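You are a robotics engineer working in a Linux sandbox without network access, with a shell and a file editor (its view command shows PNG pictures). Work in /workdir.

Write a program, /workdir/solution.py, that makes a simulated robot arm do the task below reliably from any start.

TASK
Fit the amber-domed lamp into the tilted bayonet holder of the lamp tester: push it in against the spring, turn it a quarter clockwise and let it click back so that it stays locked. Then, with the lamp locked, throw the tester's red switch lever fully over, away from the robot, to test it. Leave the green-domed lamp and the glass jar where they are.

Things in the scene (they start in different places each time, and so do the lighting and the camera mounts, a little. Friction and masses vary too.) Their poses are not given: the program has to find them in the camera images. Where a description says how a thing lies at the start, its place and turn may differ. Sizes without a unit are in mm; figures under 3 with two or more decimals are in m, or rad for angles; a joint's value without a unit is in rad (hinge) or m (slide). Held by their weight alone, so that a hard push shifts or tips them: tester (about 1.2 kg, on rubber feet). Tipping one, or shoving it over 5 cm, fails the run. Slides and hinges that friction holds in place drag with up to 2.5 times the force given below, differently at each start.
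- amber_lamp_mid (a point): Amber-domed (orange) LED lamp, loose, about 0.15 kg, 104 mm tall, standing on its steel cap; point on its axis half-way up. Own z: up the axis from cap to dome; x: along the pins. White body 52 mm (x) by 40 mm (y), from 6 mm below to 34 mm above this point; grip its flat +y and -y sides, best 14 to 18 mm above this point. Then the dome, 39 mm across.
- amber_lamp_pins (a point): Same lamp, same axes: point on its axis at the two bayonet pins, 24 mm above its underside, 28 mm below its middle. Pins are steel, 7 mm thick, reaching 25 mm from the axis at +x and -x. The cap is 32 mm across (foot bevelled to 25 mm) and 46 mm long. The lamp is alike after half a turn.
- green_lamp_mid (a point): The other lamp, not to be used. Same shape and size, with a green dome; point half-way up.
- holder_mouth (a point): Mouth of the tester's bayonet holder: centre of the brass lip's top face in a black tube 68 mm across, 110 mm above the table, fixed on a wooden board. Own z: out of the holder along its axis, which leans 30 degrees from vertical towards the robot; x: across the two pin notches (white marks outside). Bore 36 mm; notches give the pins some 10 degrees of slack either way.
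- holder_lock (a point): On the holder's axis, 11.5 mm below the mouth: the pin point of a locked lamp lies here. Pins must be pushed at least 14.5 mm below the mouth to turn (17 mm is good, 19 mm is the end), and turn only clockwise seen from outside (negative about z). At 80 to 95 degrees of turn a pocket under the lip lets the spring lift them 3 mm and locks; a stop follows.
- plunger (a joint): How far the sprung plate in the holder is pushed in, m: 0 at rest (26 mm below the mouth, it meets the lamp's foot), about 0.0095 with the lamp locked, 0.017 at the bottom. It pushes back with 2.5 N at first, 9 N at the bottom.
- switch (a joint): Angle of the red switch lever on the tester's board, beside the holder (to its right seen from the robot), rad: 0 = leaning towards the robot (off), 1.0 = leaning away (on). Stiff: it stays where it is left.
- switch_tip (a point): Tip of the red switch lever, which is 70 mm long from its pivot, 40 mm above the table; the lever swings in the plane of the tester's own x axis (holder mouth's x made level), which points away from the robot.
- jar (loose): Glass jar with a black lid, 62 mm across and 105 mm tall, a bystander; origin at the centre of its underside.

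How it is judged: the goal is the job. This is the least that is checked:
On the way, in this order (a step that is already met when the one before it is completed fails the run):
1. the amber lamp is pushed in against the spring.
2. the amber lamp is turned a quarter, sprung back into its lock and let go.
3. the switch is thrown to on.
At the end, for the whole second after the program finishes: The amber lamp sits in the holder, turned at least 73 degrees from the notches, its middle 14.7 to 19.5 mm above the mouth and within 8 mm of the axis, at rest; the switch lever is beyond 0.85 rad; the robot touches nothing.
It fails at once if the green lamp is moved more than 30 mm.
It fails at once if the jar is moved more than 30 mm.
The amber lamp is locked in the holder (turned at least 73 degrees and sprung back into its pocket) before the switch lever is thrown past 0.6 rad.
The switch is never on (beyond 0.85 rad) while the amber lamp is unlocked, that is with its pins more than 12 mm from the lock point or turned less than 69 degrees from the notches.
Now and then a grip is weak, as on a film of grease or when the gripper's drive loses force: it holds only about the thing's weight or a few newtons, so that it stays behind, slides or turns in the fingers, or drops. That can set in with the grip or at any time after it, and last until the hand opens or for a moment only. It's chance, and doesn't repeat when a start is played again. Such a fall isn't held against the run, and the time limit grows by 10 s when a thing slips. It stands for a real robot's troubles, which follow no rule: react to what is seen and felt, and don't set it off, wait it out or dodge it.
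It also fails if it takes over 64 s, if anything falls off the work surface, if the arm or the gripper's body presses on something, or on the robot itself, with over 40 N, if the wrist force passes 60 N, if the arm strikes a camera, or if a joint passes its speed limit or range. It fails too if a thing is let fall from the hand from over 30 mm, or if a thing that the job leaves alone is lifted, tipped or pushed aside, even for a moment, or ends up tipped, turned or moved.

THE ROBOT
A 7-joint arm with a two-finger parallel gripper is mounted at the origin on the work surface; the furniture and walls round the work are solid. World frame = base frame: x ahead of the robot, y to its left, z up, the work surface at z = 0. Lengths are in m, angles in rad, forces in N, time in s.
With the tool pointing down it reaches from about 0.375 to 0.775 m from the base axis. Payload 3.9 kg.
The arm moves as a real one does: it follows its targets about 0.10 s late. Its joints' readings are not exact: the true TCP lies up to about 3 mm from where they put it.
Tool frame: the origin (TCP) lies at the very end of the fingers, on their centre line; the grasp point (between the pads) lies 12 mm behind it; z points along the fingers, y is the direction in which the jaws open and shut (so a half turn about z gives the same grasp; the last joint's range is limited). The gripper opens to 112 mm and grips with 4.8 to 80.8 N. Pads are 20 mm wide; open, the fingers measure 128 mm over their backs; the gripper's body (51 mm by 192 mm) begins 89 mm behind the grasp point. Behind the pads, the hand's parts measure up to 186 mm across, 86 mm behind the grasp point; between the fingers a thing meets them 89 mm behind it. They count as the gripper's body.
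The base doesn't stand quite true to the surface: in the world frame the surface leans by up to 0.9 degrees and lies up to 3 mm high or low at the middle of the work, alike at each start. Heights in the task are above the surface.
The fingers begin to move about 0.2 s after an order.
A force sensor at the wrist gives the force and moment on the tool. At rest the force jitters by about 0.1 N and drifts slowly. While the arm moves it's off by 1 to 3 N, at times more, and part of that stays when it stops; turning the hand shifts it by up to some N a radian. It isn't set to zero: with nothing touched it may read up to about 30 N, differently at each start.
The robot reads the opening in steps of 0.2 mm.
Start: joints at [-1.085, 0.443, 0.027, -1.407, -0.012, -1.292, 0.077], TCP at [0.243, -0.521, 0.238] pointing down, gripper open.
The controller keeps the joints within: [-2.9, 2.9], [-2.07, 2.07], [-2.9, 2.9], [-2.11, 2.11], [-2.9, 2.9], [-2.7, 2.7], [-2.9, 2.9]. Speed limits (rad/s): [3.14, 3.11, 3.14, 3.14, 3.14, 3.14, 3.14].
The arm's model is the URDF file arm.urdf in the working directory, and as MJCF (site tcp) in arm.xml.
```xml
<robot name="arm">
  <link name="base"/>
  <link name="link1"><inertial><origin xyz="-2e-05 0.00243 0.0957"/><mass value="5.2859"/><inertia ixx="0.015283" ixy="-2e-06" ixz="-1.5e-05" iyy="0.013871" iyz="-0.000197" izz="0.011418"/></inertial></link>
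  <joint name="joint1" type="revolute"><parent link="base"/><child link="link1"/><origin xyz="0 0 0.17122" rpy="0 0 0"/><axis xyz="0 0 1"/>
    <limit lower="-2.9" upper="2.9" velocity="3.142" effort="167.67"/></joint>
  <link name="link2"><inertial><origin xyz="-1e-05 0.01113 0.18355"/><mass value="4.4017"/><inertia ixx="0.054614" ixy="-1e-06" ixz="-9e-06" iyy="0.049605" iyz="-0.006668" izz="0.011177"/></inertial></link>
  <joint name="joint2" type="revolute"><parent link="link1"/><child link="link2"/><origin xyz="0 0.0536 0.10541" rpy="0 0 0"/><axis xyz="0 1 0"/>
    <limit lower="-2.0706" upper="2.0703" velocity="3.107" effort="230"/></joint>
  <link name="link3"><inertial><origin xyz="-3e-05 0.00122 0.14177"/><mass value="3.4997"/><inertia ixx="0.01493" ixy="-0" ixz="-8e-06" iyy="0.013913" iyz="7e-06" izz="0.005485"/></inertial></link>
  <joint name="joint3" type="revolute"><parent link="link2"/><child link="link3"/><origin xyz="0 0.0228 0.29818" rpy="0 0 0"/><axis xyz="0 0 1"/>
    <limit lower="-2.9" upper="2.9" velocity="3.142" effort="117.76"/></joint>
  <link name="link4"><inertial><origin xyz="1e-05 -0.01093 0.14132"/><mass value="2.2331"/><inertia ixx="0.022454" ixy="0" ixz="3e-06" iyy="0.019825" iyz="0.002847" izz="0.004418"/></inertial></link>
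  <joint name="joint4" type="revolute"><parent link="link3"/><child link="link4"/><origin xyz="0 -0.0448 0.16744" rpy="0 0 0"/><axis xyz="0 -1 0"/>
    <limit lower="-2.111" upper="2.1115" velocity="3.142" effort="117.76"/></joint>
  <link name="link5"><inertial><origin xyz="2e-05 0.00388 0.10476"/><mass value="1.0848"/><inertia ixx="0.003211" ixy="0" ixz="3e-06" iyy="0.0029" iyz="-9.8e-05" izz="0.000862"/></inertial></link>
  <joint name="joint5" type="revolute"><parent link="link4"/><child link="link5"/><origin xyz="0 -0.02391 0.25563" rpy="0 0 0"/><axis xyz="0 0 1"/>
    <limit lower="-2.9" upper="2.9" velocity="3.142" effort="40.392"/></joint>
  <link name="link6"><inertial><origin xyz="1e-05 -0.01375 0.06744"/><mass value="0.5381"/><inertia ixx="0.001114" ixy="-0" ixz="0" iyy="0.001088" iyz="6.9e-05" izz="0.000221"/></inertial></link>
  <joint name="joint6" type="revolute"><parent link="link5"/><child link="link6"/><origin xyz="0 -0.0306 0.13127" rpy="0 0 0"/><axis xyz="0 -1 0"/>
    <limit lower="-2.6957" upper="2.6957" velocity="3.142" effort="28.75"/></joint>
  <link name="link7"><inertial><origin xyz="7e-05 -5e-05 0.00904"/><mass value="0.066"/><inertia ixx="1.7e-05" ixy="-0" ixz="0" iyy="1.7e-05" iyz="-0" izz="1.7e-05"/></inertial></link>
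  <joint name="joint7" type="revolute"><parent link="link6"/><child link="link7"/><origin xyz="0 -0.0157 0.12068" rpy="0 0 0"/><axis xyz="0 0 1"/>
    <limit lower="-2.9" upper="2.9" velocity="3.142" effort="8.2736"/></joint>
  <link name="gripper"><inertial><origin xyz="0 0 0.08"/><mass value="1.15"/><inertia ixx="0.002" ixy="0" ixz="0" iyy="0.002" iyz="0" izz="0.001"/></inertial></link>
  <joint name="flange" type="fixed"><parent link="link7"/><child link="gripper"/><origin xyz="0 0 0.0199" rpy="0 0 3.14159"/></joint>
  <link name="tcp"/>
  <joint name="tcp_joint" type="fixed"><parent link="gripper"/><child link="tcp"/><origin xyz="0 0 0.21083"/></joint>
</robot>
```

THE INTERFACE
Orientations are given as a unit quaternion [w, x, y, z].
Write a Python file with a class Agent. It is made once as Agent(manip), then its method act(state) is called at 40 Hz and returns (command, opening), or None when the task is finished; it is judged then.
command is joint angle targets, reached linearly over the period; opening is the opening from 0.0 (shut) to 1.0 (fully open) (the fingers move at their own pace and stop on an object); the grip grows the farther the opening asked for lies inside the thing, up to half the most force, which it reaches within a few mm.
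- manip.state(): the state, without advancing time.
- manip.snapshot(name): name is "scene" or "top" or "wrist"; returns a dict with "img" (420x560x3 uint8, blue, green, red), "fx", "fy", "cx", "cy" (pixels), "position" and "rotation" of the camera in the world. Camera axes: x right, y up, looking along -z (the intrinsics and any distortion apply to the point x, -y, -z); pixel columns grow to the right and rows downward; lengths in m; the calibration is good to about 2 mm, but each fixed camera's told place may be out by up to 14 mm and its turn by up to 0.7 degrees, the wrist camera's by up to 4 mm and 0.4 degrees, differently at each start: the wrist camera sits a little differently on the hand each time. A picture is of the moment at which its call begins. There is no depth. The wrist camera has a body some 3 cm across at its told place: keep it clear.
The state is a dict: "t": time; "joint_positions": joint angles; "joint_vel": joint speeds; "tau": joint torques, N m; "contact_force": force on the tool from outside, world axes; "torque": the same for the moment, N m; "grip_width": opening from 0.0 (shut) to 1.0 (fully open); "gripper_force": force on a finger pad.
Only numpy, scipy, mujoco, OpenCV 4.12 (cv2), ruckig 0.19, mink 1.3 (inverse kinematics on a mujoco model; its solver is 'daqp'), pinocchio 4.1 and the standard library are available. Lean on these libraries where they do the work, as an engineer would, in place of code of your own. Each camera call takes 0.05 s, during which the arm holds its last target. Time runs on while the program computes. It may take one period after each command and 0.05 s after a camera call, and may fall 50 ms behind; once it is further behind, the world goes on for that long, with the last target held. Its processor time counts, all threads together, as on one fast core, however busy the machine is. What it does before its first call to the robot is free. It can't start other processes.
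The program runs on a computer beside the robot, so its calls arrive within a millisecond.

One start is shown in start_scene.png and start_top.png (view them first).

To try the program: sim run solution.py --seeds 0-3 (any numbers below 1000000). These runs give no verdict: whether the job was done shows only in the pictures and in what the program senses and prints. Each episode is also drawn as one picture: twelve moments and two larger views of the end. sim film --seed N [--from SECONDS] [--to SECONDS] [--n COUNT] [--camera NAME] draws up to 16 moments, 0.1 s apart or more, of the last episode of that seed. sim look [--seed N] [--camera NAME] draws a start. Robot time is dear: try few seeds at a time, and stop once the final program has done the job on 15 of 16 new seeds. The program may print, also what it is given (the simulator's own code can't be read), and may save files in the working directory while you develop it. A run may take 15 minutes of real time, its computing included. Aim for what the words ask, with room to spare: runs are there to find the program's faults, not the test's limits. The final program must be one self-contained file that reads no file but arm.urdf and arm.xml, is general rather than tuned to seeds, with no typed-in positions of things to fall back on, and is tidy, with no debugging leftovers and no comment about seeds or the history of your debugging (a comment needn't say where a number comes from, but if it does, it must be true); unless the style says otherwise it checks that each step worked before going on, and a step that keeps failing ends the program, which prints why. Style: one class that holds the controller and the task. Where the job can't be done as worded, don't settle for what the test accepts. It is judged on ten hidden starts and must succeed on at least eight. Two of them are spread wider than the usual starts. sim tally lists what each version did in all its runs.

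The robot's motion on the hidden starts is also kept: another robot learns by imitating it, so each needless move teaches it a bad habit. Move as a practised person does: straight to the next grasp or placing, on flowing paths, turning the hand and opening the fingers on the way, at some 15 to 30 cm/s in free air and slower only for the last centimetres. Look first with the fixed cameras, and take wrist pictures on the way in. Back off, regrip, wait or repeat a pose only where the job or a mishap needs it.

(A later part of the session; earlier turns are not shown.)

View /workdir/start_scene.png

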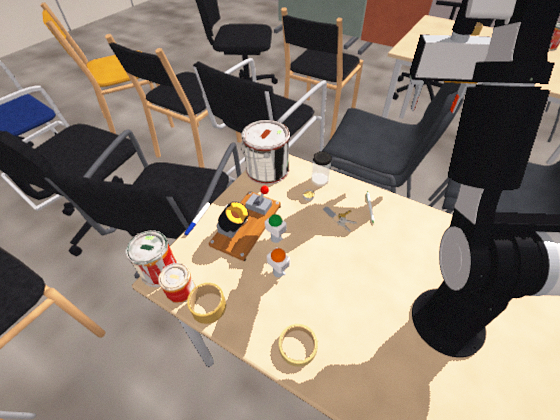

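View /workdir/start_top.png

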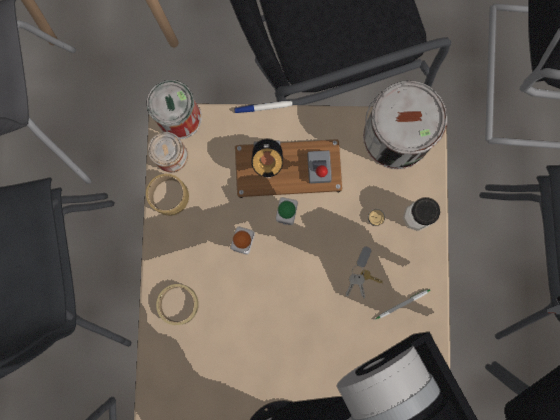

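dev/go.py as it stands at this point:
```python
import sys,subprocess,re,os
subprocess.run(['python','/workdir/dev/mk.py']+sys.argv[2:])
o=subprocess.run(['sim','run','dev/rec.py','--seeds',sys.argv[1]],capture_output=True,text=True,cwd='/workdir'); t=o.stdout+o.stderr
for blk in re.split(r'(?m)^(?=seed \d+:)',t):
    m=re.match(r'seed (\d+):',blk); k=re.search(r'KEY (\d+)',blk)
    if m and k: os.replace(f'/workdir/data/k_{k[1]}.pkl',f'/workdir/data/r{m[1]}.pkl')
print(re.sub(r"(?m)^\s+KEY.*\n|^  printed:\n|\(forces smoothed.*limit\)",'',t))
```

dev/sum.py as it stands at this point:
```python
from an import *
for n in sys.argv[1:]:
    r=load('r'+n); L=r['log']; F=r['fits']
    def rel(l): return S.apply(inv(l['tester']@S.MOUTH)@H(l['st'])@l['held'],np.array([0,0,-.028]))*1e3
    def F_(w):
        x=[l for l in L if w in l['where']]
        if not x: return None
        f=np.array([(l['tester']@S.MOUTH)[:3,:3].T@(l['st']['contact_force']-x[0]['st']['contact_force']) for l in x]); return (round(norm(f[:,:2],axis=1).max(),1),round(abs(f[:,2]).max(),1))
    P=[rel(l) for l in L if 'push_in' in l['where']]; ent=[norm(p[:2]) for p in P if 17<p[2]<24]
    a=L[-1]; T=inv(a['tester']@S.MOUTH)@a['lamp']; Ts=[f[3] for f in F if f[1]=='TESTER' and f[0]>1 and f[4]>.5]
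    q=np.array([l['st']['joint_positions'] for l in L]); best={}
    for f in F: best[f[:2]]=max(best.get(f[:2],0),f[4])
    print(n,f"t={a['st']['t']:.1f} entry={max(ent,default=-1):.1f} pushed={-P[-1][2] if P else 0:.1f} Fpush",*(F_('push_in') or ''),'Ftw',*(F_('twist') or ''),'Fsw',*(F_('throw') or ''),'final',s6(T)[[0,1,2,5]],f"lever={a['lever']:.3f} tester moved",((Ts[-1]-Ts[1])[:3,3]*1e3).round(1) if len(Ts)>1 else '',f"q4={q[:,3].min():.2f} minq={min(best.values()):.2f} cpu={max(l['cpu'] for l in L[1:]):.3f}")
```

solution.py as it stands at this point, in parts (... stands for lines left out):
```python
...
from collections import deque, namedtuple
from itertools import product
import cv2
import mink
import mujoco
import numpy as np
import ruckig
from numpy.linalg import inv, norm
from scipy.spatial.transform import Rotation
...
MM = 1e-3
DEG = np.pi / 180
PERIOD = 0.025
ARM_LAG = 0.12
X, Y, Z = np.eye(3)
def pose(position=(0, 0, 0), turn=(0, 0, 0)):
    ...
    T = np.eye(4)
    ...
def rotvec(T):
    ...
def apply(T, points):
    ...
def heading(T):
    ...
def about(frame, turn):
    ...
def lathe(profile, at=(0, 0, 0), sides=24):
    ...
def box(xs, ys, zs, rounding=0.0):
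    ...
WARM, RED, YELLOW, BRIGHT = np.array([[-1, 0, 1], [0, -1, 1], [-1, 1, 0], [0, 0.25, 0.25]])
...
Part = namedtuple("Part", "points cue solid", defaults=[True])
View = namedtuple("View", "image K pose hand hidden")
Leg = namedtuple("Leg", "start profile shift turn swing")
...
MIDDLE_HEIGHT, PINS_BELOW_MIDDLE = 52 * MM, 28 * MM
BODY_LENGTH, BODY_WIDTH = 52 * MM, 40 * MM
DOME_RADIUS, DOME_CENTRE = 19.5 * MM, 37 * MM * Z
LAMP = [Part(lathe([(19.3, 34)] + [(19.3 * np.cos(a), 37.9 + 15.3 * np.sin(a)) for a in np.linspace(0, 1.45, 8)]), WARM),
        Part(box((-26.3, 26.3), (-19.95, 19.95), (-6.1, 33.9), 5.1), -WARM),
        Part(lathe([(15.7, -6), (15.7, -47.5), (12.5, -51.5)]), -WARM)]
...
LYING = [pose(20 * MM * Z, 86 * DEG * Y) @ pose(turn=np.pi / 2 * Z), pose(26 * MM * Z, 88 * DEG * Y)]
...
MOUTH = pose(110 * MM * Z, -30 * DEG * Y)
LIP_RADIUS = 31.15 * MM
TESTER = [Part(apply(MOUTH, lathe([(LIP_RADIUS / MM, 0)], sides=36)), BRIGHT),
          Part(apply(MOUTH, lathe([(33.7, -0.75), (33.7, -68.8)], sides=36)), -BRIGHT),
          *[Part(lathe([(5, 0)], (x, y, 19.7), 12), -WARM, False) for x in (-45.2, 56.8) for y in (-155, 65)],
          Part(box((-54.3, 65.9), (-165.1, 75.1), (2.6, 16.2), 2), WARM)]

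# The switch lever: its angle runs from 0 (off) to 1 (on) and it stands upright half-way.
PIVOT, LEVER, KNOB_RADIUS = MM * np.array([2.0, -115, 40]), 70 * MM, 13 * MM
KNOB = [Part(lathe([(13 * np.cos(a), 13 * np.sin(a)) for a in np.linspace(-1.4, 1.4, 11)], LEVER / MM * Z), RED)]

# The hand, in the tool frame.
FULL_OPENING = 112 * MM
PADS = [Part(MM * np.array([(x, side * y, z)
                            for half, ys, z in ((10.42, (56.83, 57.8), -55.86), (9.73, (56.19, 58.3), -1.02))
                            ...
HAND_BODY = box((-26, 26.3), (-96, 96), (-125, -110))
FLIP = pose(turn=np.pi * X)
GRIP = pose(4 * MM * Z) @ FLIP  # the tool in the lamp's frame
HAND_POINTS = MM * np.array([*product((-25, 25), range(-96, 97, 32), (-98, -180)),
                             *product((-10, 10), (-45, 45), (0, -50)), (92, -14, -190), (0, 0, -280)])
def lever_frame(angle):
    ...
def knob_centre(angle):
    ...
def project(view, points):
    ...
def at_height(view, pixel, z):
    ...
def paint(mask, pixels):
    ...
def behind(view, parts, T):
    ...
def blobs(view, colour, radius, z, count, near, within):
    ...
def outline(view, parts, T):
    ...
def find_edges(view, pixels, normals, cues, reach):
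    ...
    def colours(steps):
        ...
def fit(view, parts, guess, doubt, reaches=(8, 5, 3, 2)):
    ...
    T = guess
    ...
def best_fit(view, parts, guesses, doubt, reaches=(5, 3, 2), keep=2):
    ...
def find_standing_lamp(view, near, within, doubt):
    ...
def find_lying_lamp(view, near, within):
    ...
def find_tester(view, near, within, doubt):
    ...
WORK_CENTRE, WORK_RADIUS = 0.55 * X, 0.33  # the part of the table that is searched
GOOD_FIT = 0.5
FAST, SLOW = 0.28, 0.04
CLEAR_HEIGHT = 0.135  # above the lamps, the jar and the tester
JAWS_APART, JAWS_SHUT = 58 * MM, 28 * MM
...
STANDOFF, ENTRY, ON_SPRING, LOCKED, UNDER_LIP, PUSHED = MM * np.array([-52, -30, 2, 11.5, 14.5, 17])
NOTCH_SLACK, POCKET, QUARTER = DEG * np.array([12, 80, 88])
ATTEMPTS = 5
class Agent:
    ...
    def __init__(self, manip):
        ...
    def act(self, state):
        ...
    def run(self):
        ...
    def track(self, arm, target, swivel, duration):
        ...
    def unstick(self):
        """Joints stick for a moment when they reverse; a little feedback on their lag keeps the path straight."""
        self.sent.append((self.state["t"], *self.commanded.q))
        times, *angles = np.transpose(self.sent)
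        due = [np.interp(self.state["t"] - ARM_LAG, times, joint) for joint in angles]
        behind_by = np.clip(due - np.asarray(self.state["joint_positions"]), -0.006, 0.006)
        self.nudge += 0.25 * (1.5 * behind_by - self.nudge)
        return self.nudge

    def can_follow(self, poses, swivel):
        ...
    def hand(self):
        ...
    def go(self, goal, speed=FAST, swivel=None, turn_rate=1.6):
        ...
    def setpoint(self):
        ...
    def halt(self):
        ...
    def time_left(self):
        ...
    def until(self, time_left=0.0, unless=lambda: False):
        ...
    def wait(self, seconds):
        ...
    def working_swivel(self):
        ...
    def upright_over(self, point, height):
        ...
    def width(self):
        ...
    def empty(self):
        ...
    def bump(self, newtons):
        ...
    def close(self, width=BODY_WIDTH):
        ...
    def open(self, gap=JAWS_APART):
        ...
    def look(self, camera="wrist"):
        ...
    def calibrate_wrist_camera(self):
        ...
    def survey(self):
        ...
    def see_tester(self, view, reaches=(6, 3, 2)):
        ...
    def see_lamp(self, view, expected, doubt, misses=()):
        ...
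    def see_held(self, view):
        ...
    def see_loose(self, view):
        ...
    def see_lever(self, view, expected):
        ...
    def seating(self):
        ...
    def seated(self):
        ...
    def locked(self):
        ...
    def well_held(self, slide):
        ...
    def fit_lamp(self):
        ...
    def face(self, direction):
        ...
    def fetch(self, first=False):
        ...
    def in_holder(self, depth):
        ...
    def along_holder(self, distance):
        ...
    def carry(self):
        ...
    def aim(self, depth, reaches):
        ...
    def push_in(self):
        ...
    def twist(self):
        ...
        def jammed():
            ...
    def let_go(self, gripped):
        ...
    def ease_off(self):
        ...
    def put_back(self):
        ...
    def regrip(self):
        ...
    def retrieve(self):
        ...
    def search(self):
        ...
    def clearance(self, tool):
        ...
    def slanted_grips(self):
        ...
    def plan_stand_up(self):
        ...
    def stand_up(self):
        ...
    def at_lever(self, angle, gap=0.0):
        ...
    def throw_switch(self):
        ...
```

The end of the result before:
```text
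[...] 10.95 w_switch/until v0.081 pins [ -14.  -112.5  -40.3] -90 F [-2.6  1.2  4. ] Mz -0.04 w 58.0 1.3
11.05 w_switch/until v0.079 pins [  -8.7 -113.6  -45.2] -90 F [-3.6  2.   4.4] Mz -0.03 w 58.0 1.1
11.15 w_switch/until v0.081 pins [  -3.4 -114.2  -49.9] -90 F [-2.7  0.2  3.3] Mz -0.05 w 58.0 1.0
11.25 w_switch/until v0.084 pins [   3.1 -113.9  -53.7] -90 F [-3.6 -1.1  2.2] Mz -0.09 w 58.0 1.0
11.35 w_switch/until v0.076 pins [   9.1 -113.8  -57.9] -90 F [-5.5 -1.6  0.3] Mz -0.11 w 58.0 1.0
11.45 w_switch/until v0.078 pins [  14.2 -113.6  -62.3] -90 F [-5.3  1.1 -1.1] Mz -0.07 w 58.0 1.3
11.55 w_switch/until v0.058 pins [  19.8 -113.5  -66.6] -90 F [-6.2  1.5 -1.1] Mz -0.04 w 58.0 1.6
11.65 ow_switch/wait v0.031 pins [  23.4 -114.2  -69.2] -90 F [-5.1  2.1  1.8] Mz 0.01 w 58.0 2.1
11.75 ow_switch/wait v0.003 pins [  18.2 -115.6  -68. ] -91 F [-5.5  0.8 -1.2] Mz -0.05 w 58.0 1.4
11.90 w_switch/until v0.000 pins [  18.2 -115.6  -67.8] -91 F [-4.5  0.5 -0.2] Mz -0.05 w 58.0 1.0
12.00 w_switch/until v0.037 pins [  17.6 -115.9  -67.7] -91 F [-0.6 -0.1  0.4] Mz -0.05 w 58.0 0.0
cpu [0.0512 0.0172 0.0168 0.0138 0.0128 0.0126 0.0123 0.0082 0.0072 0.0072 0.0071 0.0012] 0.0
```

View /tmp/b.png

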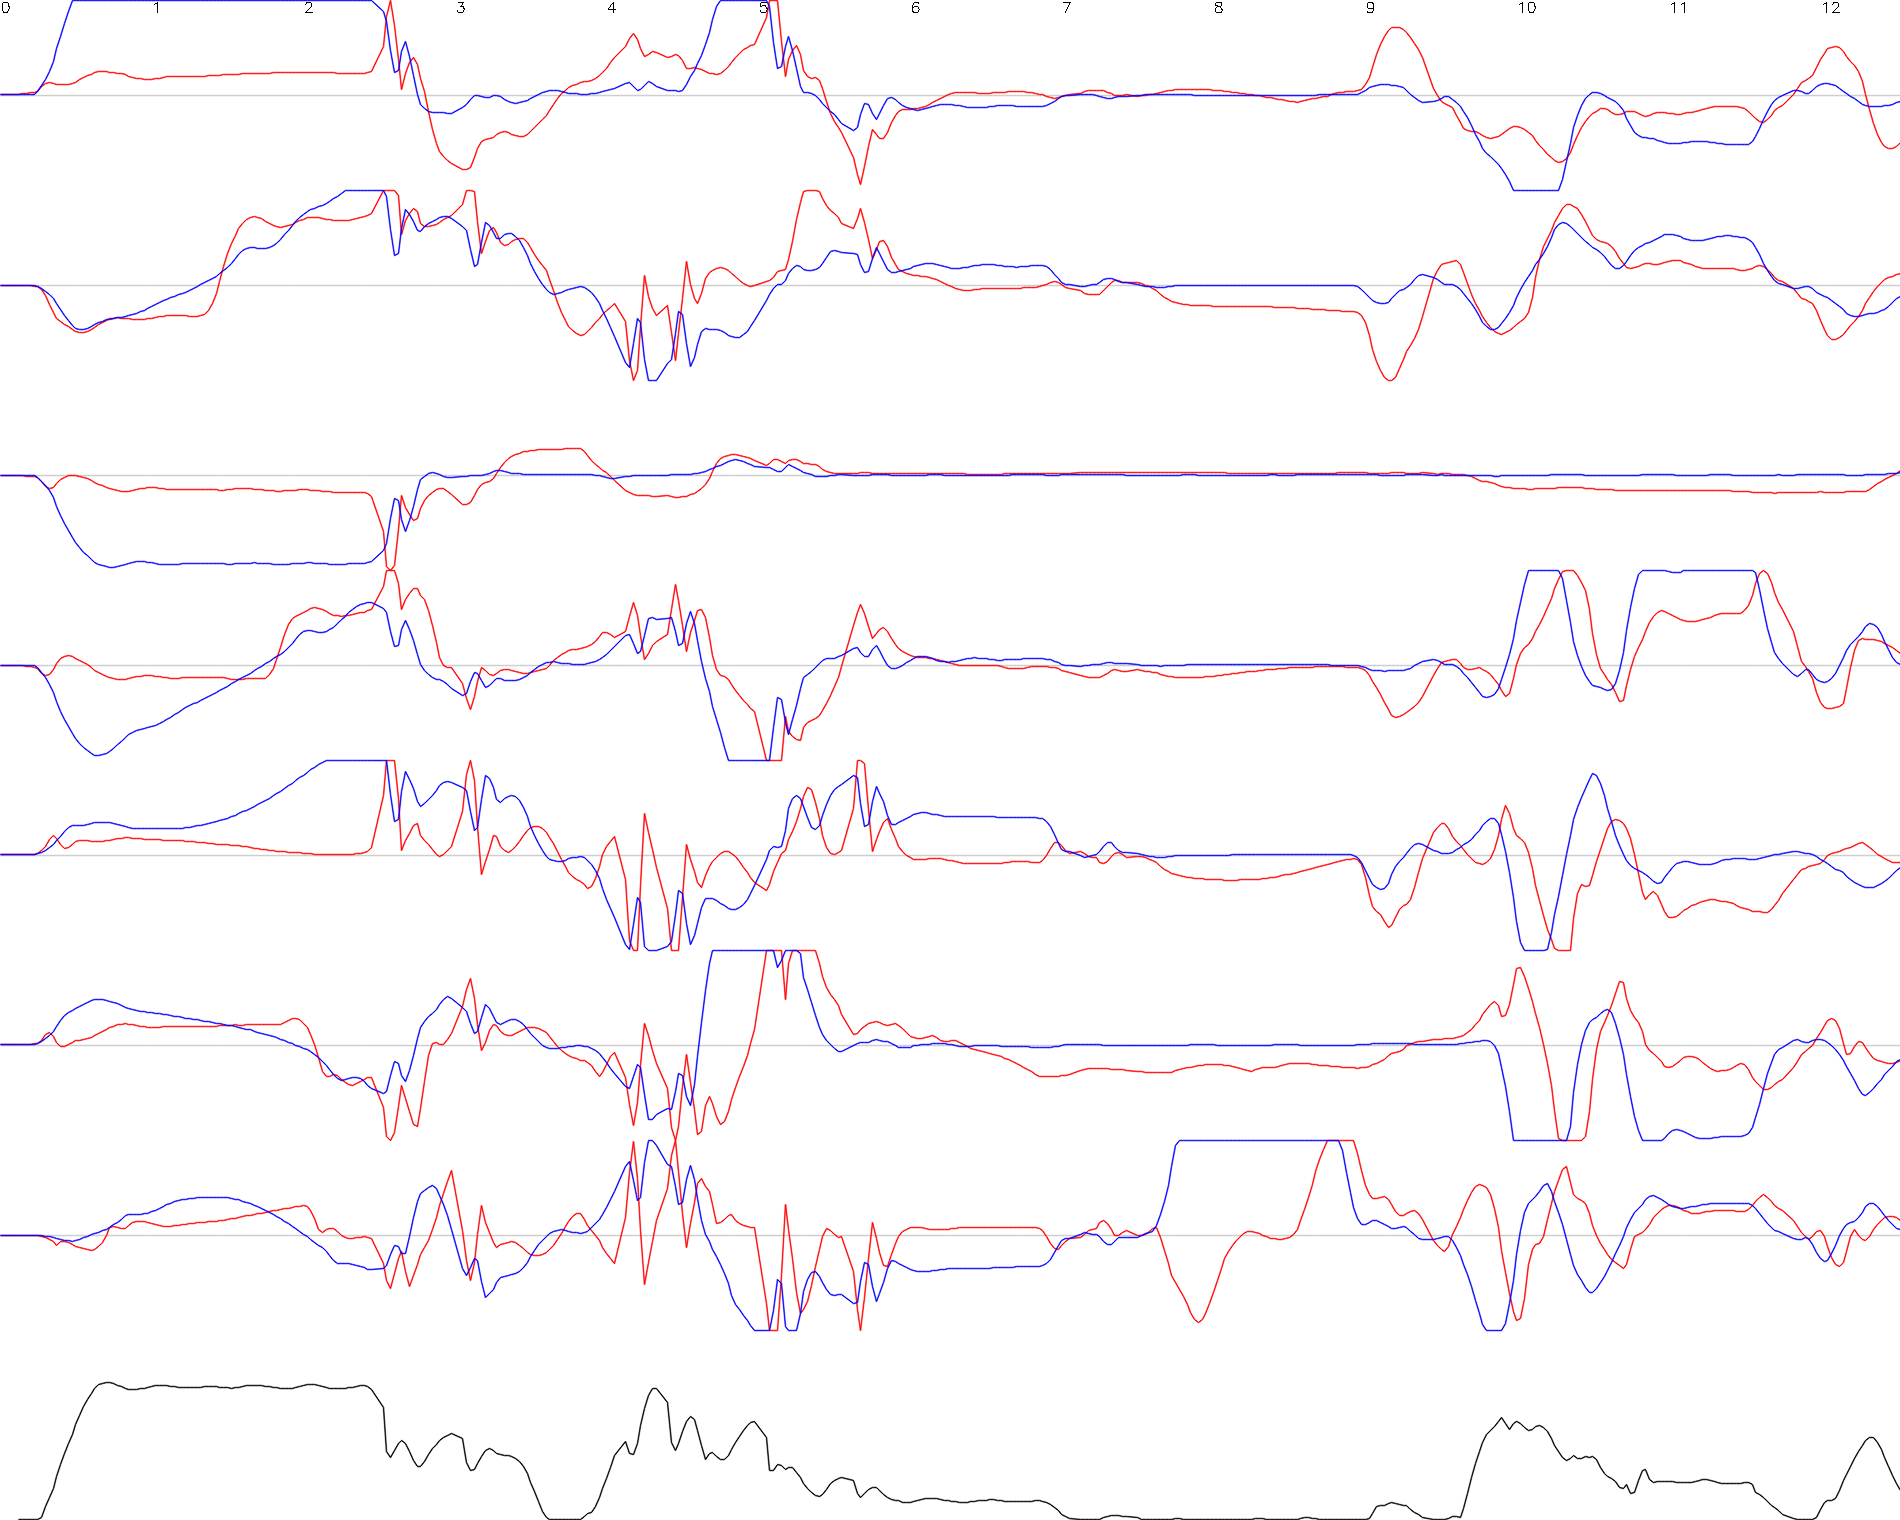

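```bash
cd /workdir; python - <<'E'
s=open('solution.py').read()
s=s.replace("np.array([2.0, -115, 40])","np.array([0.5, -115, 40])")
s=s.replace('''        self.nudge += 0.25 * (1.5 * behind_by - self.nudge)
''','''        slow = np.clip(1.5 - np.abs(self.commanded.q - due) / ARM_LAG / 0.1, 0, 1)
        self.nudge += 0.25 * (1.2 * slow * behind_by - self.nudge)
''').replace("a little feedback on their lag keeps the path straight","feedback on the slow ones keeps the path straight")
open('solution.py','w').write(s)
E
cat > dev/m_a.py <<'E'
# staged: false slip at the standoff, then a failed push, then a twist that stops half-way
_aim=Agent.aim; _push=Agent.push_in; _tw=Agent.twist; _n=dict(a=0,p=0,t=0)
def aim(self,d,r):
    ok=_aim(self,d,r); _n['a']+=1
    return ok and _n['a']!=2
def push_in(self):
    ok=yield from _push(self); _n['p']+=1
    return ok and _n['p']!=1
def twist(self):
    global QUARTER
    _n['t']+=1; QUARTER=(45 if _n['t']==1 else 88)*DEG
    yield from _tw(self)
    QUARTER=88*DEG
Agent.aim=aim; Agent.push_in=push_in; Agent.twist=twist
E
cat > dev/m_b.py <<'E'
# staged: the lamp drops out of the fingers on the way to the holder
_act=Agent.act; _n=dict(t=None)
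def act(self,st):
    r=_act(self,st)
    if r is None: return r
    if _n['t'] is None and self.held is not None and 'carry' in self.log[-1]['where'] and self.hand()[2,3]>0.15: _n['t']=st['t']
    if _n['t'] is not None and st['t']-_n['t']<0.15: return r[0],0.45
    return r
Agent.act=act
E
python dev/go.py 7 dev/m_a.py; python dev/go.py 8 dev/m_b.py; python dev/sum.py 7 8; python dev/an.py 8 | tail -n +6 | awk '$5>0.55'; cp /tmp/a.png /tmp/b.png; python dev/an.py 7 11 30 6| tail -n +6
```

```text
seed 7: ran (24.17 s)
  peaks : {'wrist_N': 14.45, 'joint_speed': 0.51}
    The lamp is not locked at 8.9 s; taking hold of it again.
    The lamp is not locked at 13.7 s; taking hold of it again.
    The lamp is not locked at 16.9 s; taking hold of it again.
seed 7 drawn, picture: /workdir/pics/film_27_7.png
1 run

seed 8: stopped at 25.23 s: the force at the wrist passed 60 N (25.23 s, 0.24 s of it while the program computed)
  peaks : {'wrist_N': 60.52, 'joint_speed': 0.47}
    The lamp is not locked at 5.1 s; taking hold of it again.
seed 8 drawn, picture: /workdir/pics/film_28_8.png
1 run

7 t=22.8 entry=0.6 pushed=16.6 Fpush 5.0 8.1 Ftw 4.6 5.4 Fsw 3.8 3.2 final [ -2.   -0.3  15.9 -87.7] lever=0.969 tester moved [2.1 1.1 2. ] q4=-1.93 minq=0.68 cpu=0.036
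2 2.90 fit_lamp/fetch LAMP 0.94 d [-0.1 -0.1 -0.4 -0.1 -0.  -0.9] inhand [ 36.8 -38.1 114.4  -0.3   0.1  -7.4]
2 2.90 fit_lamp/fetch LAMP 0.95 d [ 0.   0.1 -1.1 -0.1 -0.1  2.4] inhand [ 36.7 -38.1 114.2  -0.4  -0.1  -7.3]
3 3.42 fit_lamp/fetch LAMP 0.91 d [ 0.1 -0.5 -0.8 -0.  -0.   0.1] inhand [-1.2  0.9 71.4 -0.1 -0.1  0. ]
4 4.50 fit_lamp/carry LAMP 0.94 d [ 0.3  0.2  0.7 -0.   0.4 -0. ] inhand [ 0.1  0.2 -1.1  0.  -0.3  0.1]
5 4.78 fit_lamp/carry LAMP 0.93 d [ 0.2  0.  -0.  -0.   0.3  0. ] inhand [ 0.2  0.2 -1.  -0.  -0.3 -0. ]
6 5.50 fit_lamp/carry LAMP 0.88 d [-0.2  0.  -0.2  0.   0.5  0. ] inhand [-0.2  0.1 -0.8  0.  -0.5 -0. ]
6 5.50 fit_lamp/carry TESTER 0.92 d [-3.   0.   0.3 -0.2  0.4 -0.5] [564.8   4.6  -4.   -0.2   0.4  -6.4]
7 6.08 fit_lamp/carry LAMP 0.89 d [ 0.   0.1 -0.2  0.   0.7  0.1] inhand [-0.4  0.1 -0.6  0.  -0.7 -0.1]
7 6.08 fit_lamp/carry TESTER 0.96 d [ 0.6  0.1 -0.7  0.1 -0.1 -0. ] [565.4   4.7  -4.6  -0.1   0.3  -6.4]
8 7.22 fit_lamp/let_go/put_back LAMP 0.93 d [ 0.7 -0.1  0.5 -0.   0.5  0. ] inhand [ 0.   0.2 -1.  -0.  -0.5 -0. ]
9 8.93 fit_lamp LAMP 0.94 d [ 0.6 -0.6  0.7 -0.2  0.2  0.2] inhand [-0.1  0.5 -1.3 -0.1 -0.3 -0.1]
10 9.72 fit_lamp/carry LAMP 0.95 d [ 0.1  0.5  0.3 -0.   0.1  0. ] inhand [-0.2  0.2 -0.8 -0.  -0.   0.1]
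11 10.00 fit_lamp/carry LAMP 0.92 d [ 0.1  0.  -0.   0.  -0.1  0. ] inhand [-0.1  0.2 -0.8  0.   0.1 -0. ]
12 10.72 fit_lamp/carry LAMP 0.85 d [-0.7 -0.  -0.5 -0.   0.5  0. ] inhand [-0.7  0.2 -0.3 -0.  -0.5 -0. ]
12 10.72 fit_lamp/carry TESTER 0.92 d [-0.5 -0.1  0.6 -0.1  0.1 -0. ] [564.9   4.6  -4.   -0.2   0.4  -6.4]
13 11.30 fit_lamp/carry LAMP 0.89 d [0.5 0.1 0.1 0.  0.2 0.1] inhand [-0.5  0.1 -0.5  0.  -0.2 -0.1]
13 11.30 fit_lamp/carry TESTER 0.97 d [ 0.6  0.2 -0.7  0.1 -0.   0. ] [565.4   4.7  -4.7  -0.1   0.4  -6.4]
14 12.80 fit_lamp/push_in/push_in LAMP 0.92 d [-0.1 -0.1 -0.1  0.   0.3  0.1] inhand [-0.7  0.2 -0.3  0.  -0.3 -0.1]
14 12.80 fit_lamp/push_in/push_in TESTER 0.92 d [ 0.9 -0.1  0.8 -0.  -0.  -0. ] [566.4   4.5  -3.9  -0.1   0.3  -6.4]
15 13.65 fit_lamp LAMP 0.24 d [ 3.3 -3.6  5.1 -6.7 -2.6 -2. ] inhand [ 1.9  3.4 -4.7 -6.8  2.5  1.9]
15 13.65 fit_lamp LAMP 0.78 d [-0.2  0.2 -1.1  0.4 -0.8 -0.5] inhand [-9.7  0.4 -0.1 -0.  12.4  0.1]
15 13.65 fit_lamp LAMP 0.49 d [-0.   0.2 -0.2  0.2 -0.4 -2.3] inhand [ -9.2   1.   -0.7  -3.   12.5 -16.5]
15 13.65 fit_lamp TESTER 0.91 d [-0.2  0.1 -0.2  0.  -0.1  0. ] [566.2   4.6  -4.1  -0.1   0.3  -6.4]
16 15.53 fit_lamp/push_in/push_in LAMP 0.58 d [-2.4 -0.1  2.1 -0.  -4.9 -0. ] inhand [-3.   0.  -1.4  0.1 17.3  0.1]
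16 15.53 fit_lamp/push_in/push_in LAMP 0.68 d [ 0.4  0.1  1.2 -0.   1.4 -0. ] inhand [-2.2  0.2 -0.   0.2 19.5  0.1]
16 15.53 fit_lamp/push_in/push_in LAMP 0.66 d [ 0.1 -0.1 -2.   0.  -2.3  0. ] inhand [-2.6  0.1 -1.   0.1 18.3  0.1]
16 15.53 fit_lamp/push_in/push_in TESTER 0.9 d [-0.1 -0.   0.2 -0.   0.1 -0. ] [566.1   4.6  -3.9  -0.1   0.4  -6.4]
17 16.93 fit_lamp LAMP 0.83 d [1.8 0.1 0.5 0.2 6.8 1. ] inhand [-1.3 -0.3 -1.4  0.3 12.7 -0.9]
17 16.93 fit_lamp TESTER 0.98 d [ 0.6  1.2  0.3  0.2 -0.1  0.1] [566.8   5.7  -3.6   0.    0.2  -6.3]
18 18.18 fit_lamp/push_in/push_in LAMP 0.94 d [-0.1 -0.1 -0.2 -0.   0.1 -0.1] inhand [-0.4  0.2  0.4 -0.1  0.3  0. ]
18 18.18 fit_lamp/push_in/push_in TESTER 0.99 d [-0.2 -0.5 -0.5  0.   0.  -0. ] [566.6   5.3  -4.1   0.1   0.2  -6.3]
19 19.65 fit_lamp LAMP 0.89 d [-0.8  0.1  0.3  0.2  0.6  0.2] inhand [-0.9  1.4  0.3  0.1 -0.6 -0.1]
19 19.65 fit_lamp TESTER 0.95 d [ 0.6  0.4  0.  -0.1 -0.1  0.1] [567.2   5.6  -4.1   0.    0.1  -6.2]
19 19.65 fit_lamp KNOB 1.0 d [ 0.  -0.  -0.   0.   6.4  0. ] 
20 21.98 throw_switch TESTER 0.98 d [ 0.4  0.2  1.5 -0.1  0.  -0.2] [567.6   5.8  -2.6  -0.    0.2  -6.4]
20 21.98 throw_switch KNOB 1.0 d [-0.  -0.3 -0.   0.  -1.8  0. ] 
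11.00 mp/carry/until v0.089 pins [ 0.1 10.  52.2] 2 F [0. 0. 0.] Mz 0.06 w 39.7 40.4
11.15 mp/carry/until v0.014 pins [ 0.6  2.7 52.1] 0 F [-1.1 -1.2  0.7] Mz 0.05 w 39.7 40.4
11.30 /push_in/until v0.079 pins [ 1.8  2.9 46.2] 0 F [-1.1 -0.6  1.4] Mz 0.05 w 39.7 40.4
11.50 /push_in/until v0.060 pins [-0.1  1.1 34.1] 0 F [-0.3 -0.1  0.9] Mz 0.06 w 39.7 40.4
11.65 /push_in/until v0.048 pins [ 0.9  0.8 26.3] 0 F [-0.1 -0.   0.9] Mz 0.05 w 39.7 40.4
11.80 /push_in/until v0.044 pins [-0.4  0.2 19.4] 0 F [-0.8 -1.1  0.6] Mz 0.04 w 39.7 40.4
11.95 /push_in/until v0.041 pins [ 0.   0.4 13. ] 0 F [ 0.1 -0.1  0.8] Mz 0.05 w 39.7 40.4
12.10 /push_in/until v0.040 pins [-0.2  0.2  6.9] 0 F [-0.4 -0.4  0.8] Mz 0.06 w 39.7 40.4
12.25 /push_in/until v0.039 pins [ 0.1 -0.2  1.2] 0 F [ 0.3 -0.5  1.2] Mz 0.05 w 39.7 40.4
12.40 /push_in/until v0.039 pins [ 0.2 -0.3 -4.7] 0 F [-0.6 -0.4  4.6] Mz 0.05 w 39.7 40.4
12.55 /push_in/until v0.040 pins [  0.3  -0.3 -10.7] 0 F [-0.6 -0.6  6.7] Mz 0.05 w 39.7 40.4
12.70 n/push_in/wait v0.019 pins [  0.3  -0.3 -16. ] 0 F [0.4 0.6 9. ] Mz 0.05 w 39.7 40.4
12.90 ease_off/until v0.000 pins [ -1.1  -0.3 -17.5] 0 F [0.5 0.1 9.4] Mz 0.06 w 39.7 40.4
13.05 ease_off/until v0.021 pins [ -1.2  -0.3 -17.4] 0 F [1.4 1.7 8.6] Mz 0.04 w 39.7 40.4
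13.20 ease_off/until v0.046 pins [ -1.3  -1.  -13.1] 0 F [-1.6 -0.6  6.9] Mz 0.05 w 39.7 40.4
13.35 mp/let_go/open v0.046 pins [-1.2 -1.  -5.7] 0 F [ 0.3 -2.1  4.5] Mz 0.06 w 39.7 40.4
13.50 mp/let_go/open v0.007 pins [-0.9  0.4 -1.4] 0 F [-0.3 -0.2  1.2] Mz 0.05 w 39.7 40.4
13.65 ip/close/until v0.000 pins [-0.7  0.  -1.2] 0 F [ 0.6 -0.5  2.4] Mz 0.05 w 50.4 0.0
13.85 ip/close/until v0.019 pins [-0.7 -0.1 -1.2] 0 F [1.2 0.2 2. ] Mz 0.05 w 57.8 0.0
14.00 ip/close/until v0.056 pins [-6.7 -1.2 -1.6] 0 F [-0.1 -0.7  1.9] Mz 0.06 w 58.0 0.0
14.15 p/regrip/close v0.004 pins [-11.4  -0.7  -1.8] 0 F [ 0.1 -0.4  2.2] Mz 0.05 w 52.9 0.0
14.30 /push_in/until v0.003 pins [-2.6 -0.1 -0.6] 0 F [-1.2 -1.3  0.6] Mz 0.07 w 39.7 40.4
14.45 /push_in/until v0.015 pins [-3.  -0.1 -0.5] 0 F [ 1.2 -0.4  0.3] Mz 0.05 w 39.7 40.4
14.60 /push_in/until v0.014 pins [-2.9  1.2  1. ] 0 F [-2.5 -4.   1.4] Mz 0.11 w 39.7 40.4
14.75 /push_in/until v0.016 pins [-2.5  1.7  0.7] 0 F [-3.3 -4.1  2. ] Mz 0.11 w 39.7 40.4
14.90 /push_in/until v0.019 pins [-1.9  2.   0.8] 0 F [-2.8 -3.9  2.9] Mz 0.12 w 39.7 40.4
15.05 /push_in/until v0.032 pins [-0.9  1.7 -0.4] 0 F [-3.2 -3.2  2.4] Mz 0.08 w 39.7 40.4
15.20 /push_in/until v0.047 pins [ 0.3 -0.  -6.1] 0 F [-0.9 -0.7  4.9] Mz 0.06 w 39.7 40.4
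15.35 /push_in/until v0.040 pins [ -0.5   0.2 -13.3] 0 F [ 0.2 -1.7  8. ] Mz 0.05 w 39.7 40.4
15.50 n/push_in/wait v0.004 pins [ -0.6   0.3 -16.9] 0 F [ 0.4 -0.7  9. ] Mz 0.06 w 39.7 40.4
15.70 st/twist/until v0.000 pins [  1.1   0.1 -16.5] 0 F [-0.5 -0.6  9.3] Mz 0.05 w 39.7 40.4
15.85 st/twist/until v0.006 pins [  1.4  -0.1 -16.9] -2 F [-1.8  0.1  9.9] Mz 0.03 w 39.7 40.4
16.00 st/twist/until v0.005 pins [  1.6   0.3 -18.2] -9 F [-4.2  0.3 12.6] Mz 0.04 w 39.7 40.4
16.15 st/twist/until v0.006 pins [  1.7   0.2 -17.8] -21 F [-2.2  0.9 10.7] Mz 0.05 w 39.7 40.4
16.30 st/twist/until v0.002 pins [  1.9   0.1 -17.5] -34 F [-3.2  1.2  9.8] Mz 0.05 w 39.7 40.4
16.45 st/twist/until v0.005 pins [  1.7  -0.3 -17.5] -42 F [-1.4  3.   9.4] Mz 0.02 w 39.7 40.4
16.60 mp/let_go/open v0.005 pins [  1.1  -0.5 -17.4] -45 F [0.  3.5 8.9] Mz 0.01 w 39.7 40.4
16.75 mp/let_go/open v0.005 pins [  1.3  -0.5 -16.4] -45 F [-3.1  1.   2.6] Mz 0.07 w 39.7 40.4
16.90 mp/let_go/open v0.012 pins [  1.5  -2.4 -15.1] -45 F [ 0.7 -1.   2.4] Mz 0.05 w 47.5 0.0
17.10 ip/close/until v0.010 pins [  0.4  -3.6 -14.3] -45 F [ 0.8 -0.6  2.2] Mz 0.05 w 57.8 0.0
17.25 ip/close/until v0.012 pins [  0.8  -7.3 -15.1] -45 F [ 1.7 -1.2  2.4] Mz 0.05 w 58.0 0.0
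17.40 ip/close/until v0.022 pins [  3.4  -8.7 -13.9] -44 F [ 0.5 -0.9  3. ] Mz 0.06 w 58.0 0.0
17.55 ip/close/until v0.014 pins [  4.3  -7.  -12.1] -44 F [0.3 0.5 2.2] Mz 0.05 w 58.0 0.0
17.70 p/regrip/close v0.013 pins [  5.   -6.4 -11.9] -44 F [ 0.6 -0.3  2.2] Mz 0.05 w 50.2 0.0
17.85 /push_in/until v0.000 pins [ -0.5  -1.2 -14. ] -44 F [-0.6 -1.4  3.3] Mz 0.05 w 39.7 40.4
18.00 /push_in/until v0.015 pins [ -0.6  -1.  -14.1] -44 F [ 1.  -2.6  7.3] Mz 0.05 w 39.7 40.4
18.15 n/push_in/wait v0.012 pins [ -1.7  -0.4 -16.6] -44 F [1.6 0.7 9.4] Mz 0.04 w 39.7 40.4
18.35 st/twist/until v0.000 pins [ -1.4   0.1 -17. ] -44 F [0.3 0.6 9.5] Mz 0.06 w 39.7 40.4
18.50 st/twist/until v0.000 pins [ -1.4   0.  -17. ] -46 F [ 0.7 -0.4  9.6] Mz 0.03 w 39.7 40.4
18.65 st/twist/until v0.000 pins [ -1.4   0.1 -17. ] -53 F [1.  0.6 8.4] Mz 0.03 w 39.7 40.4
18.80 st/twist/until v0.000 pins [ -1.4   0.1 -17. ] -66 F [1.9 0.  9.3] Mz 0.03 w 39.7 40.4
18.95 st/twist/until v0.000 pins [ -1.4   0.2 -17. ] -78 F [ 0.2 -0.3 10.7] Mz 0.03 w 39.7 40.4
19.10 ease_off/until v0.000 pins [ -1.4   0.2 -17. ] -85 F [ 2.1 -0.6  8.5] Mz 0.01 w 39.7 40.4
19.25 ease_off/until v0.006 pins [ -1.3   0.2 -17. ] -88 F [ 1.7 -0.5  9.3] Mz 0.0 w 39.7 40.4
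19.40 mp/let_go/open v0.027 pins [ -1.3  -0.6 -14.5] -88 F [1.  0.5 7.5] Mz 0.02 w 39.7 40.4
19.55 mp/let_go/open v0.018 pins [  0.   -0.3 -11.6] -88 F [-1.3 -0.9  3. ] Mz 0.01 w 40.6 0.7
19.75 ow_switch/wait v0.005 pins [ -0.7  -1.1 -11.1] -88 F [ 0.7 -0.7  2.3] Mz 0.03 w 57.1 0.0
19.90 ow_switch/wait v0.022 pins [ -0.9  -1.3 -11.2] -88 F [1.2 0.5 2.4] Mz 0.02 w 58.0 0.0
20.05 w_switch/until v0.168 pins [ -1.  -13.4 -10.4] -87 F [1.1 0.8 2.2] Mz 0.01 w 58.0 0.0
20.20 w_switch/until v0.209 pins [ -1.3 -41.7  -7.6] -88 F [1.  1.5 2.5] Mz 0.03 w 58.0 0.0
20.35 w_switch/until v0.190 pins [ -2.9 -70.6  -2.7] -89 F [-0.5  0.4  3.5] Mz 0.02 w 58.0 0.0
20.50 w_switch/until v0.149 pins [ -4.2 -97.5   0.7] -90 F [ 0.  -2.   2.4] Mz 0.03 w 58.0 0.0
20.65 w_switch/until v0.124 pins [ -10.6 -112.4   -5. ] -90 F [ 2.5 -1.2  2.2] Mz 0.03 w 58.0 0.0
20.80 w_switch/until v0.112 pins [ -19.8 -113.7  -20.5] -90 F [ 2.2 -0.1  2.2] Mz 0.02 w 58.0 0.0
20.95 w_switch/until v0.059 pins [ -27.4 -113.1  -31.8] -90 F [ 0.  -0.7  2.4] Mz 0.02 w 58.0 0.0
21.10 w_switch/until v0.085 pins [ -24.8 -113.2  -37.6] -90 F [ 0.6 -0.3  2.5] Mz 0.03 w 58.0 0.0
21.25 w_switch/until v0.082 pins [ -16.2 -113.1  -43.5] -90 F [ 0.1 -0.2  4.6] Mz 0.03 w 58.0 1.0
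21.40 w_switch/until v0.081 pins [  -7.4 -113.1  -50. ] -90 F [ 0.2 -0.3  4.3] Mz 0.02 w 58.0 0.8
21.55 w_switch/until v0.079 pins [   1.2 -113.2  -56.2] -90 F [-0.2 -0.5  3.6] Mz 0.02 w 58.0 0.7
21.70 w_switch/until v0.076 pins [   9.6 -113.3  -62.5] -90 F [-0.8 -1.9  1.8] Mz 0.03 w 58.0 0.9
21.85 w_switch/until v0.026 pins [  15.6 -114.3  -67.7] -90 F [0.1 0.7 2.4] Mz 0.05 w 58.0 0.8
22.05 ow_switch/wait v0.009 pins [  16.8 -115.5  -69.5] -90 F [-1.3 -1.5  1.6] Mz 0.01 w 58.0 1.0
22.20 w_switch/until v0.018 pins [  17.  -115.4  -69.6] -90 F [-0.6 -0.6  1.8] Mz -0.0 w 58.0 0.8
22.35 w_switch/until v0.073 pins [  13.2 -116.1  -65.5] -90 F [ 0.4 -0.5  1.9] Mz 0.02 w 58.0 0.0
22.50 w_switch/until v0.159 pins [  19.1 -116.3  -50.2] -90 F [ 0.3 -2.3  2.2] Mz 0.02 w 58.0 0.0
22.65 w_switch/until v0.125 pins [  32.8 -112.9  -30.6] -90 F [ 2.1 -0.4  2.1] Mz 0.01 w 58.0 0.0
Traceback (most recent call last):
  File "/workdir/dev/sum.py", line 3, in <module>
    r=load('r'+n); L=r['log']; F=r['fits']
  File "/workdir/dev/c.py", line 19, in load
    def load(n): return pickle.load(open(f'/workdir/data/{n}.pkl','rb'))
                                    ~~~~^^^^^^^^^^^^^^^^^^^^^^^^^^^^^^^
FileNotFoundError: [Errno 2] No such file or directory: '/workdir/data/r8.pkl'
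Traceback (most recent call last):
  File "/workdir/dev/an.py", line 38, in <module>
    r=load('r'+sys.argv[1]); fits(r); pics(r)
  File "/workdir/dev/c.py", line 19, in load
    def load(n): return pickle.load(open(f'/workdir/data/{n}.pkl','rb'))
                                    ~~~~^^^^^^^^^^^^^^^^^^^^^^^^^^^^^^^
FileNotFoundError: [Errno 2] No such file or directory: '/workdir/data/r8.pkl'
```

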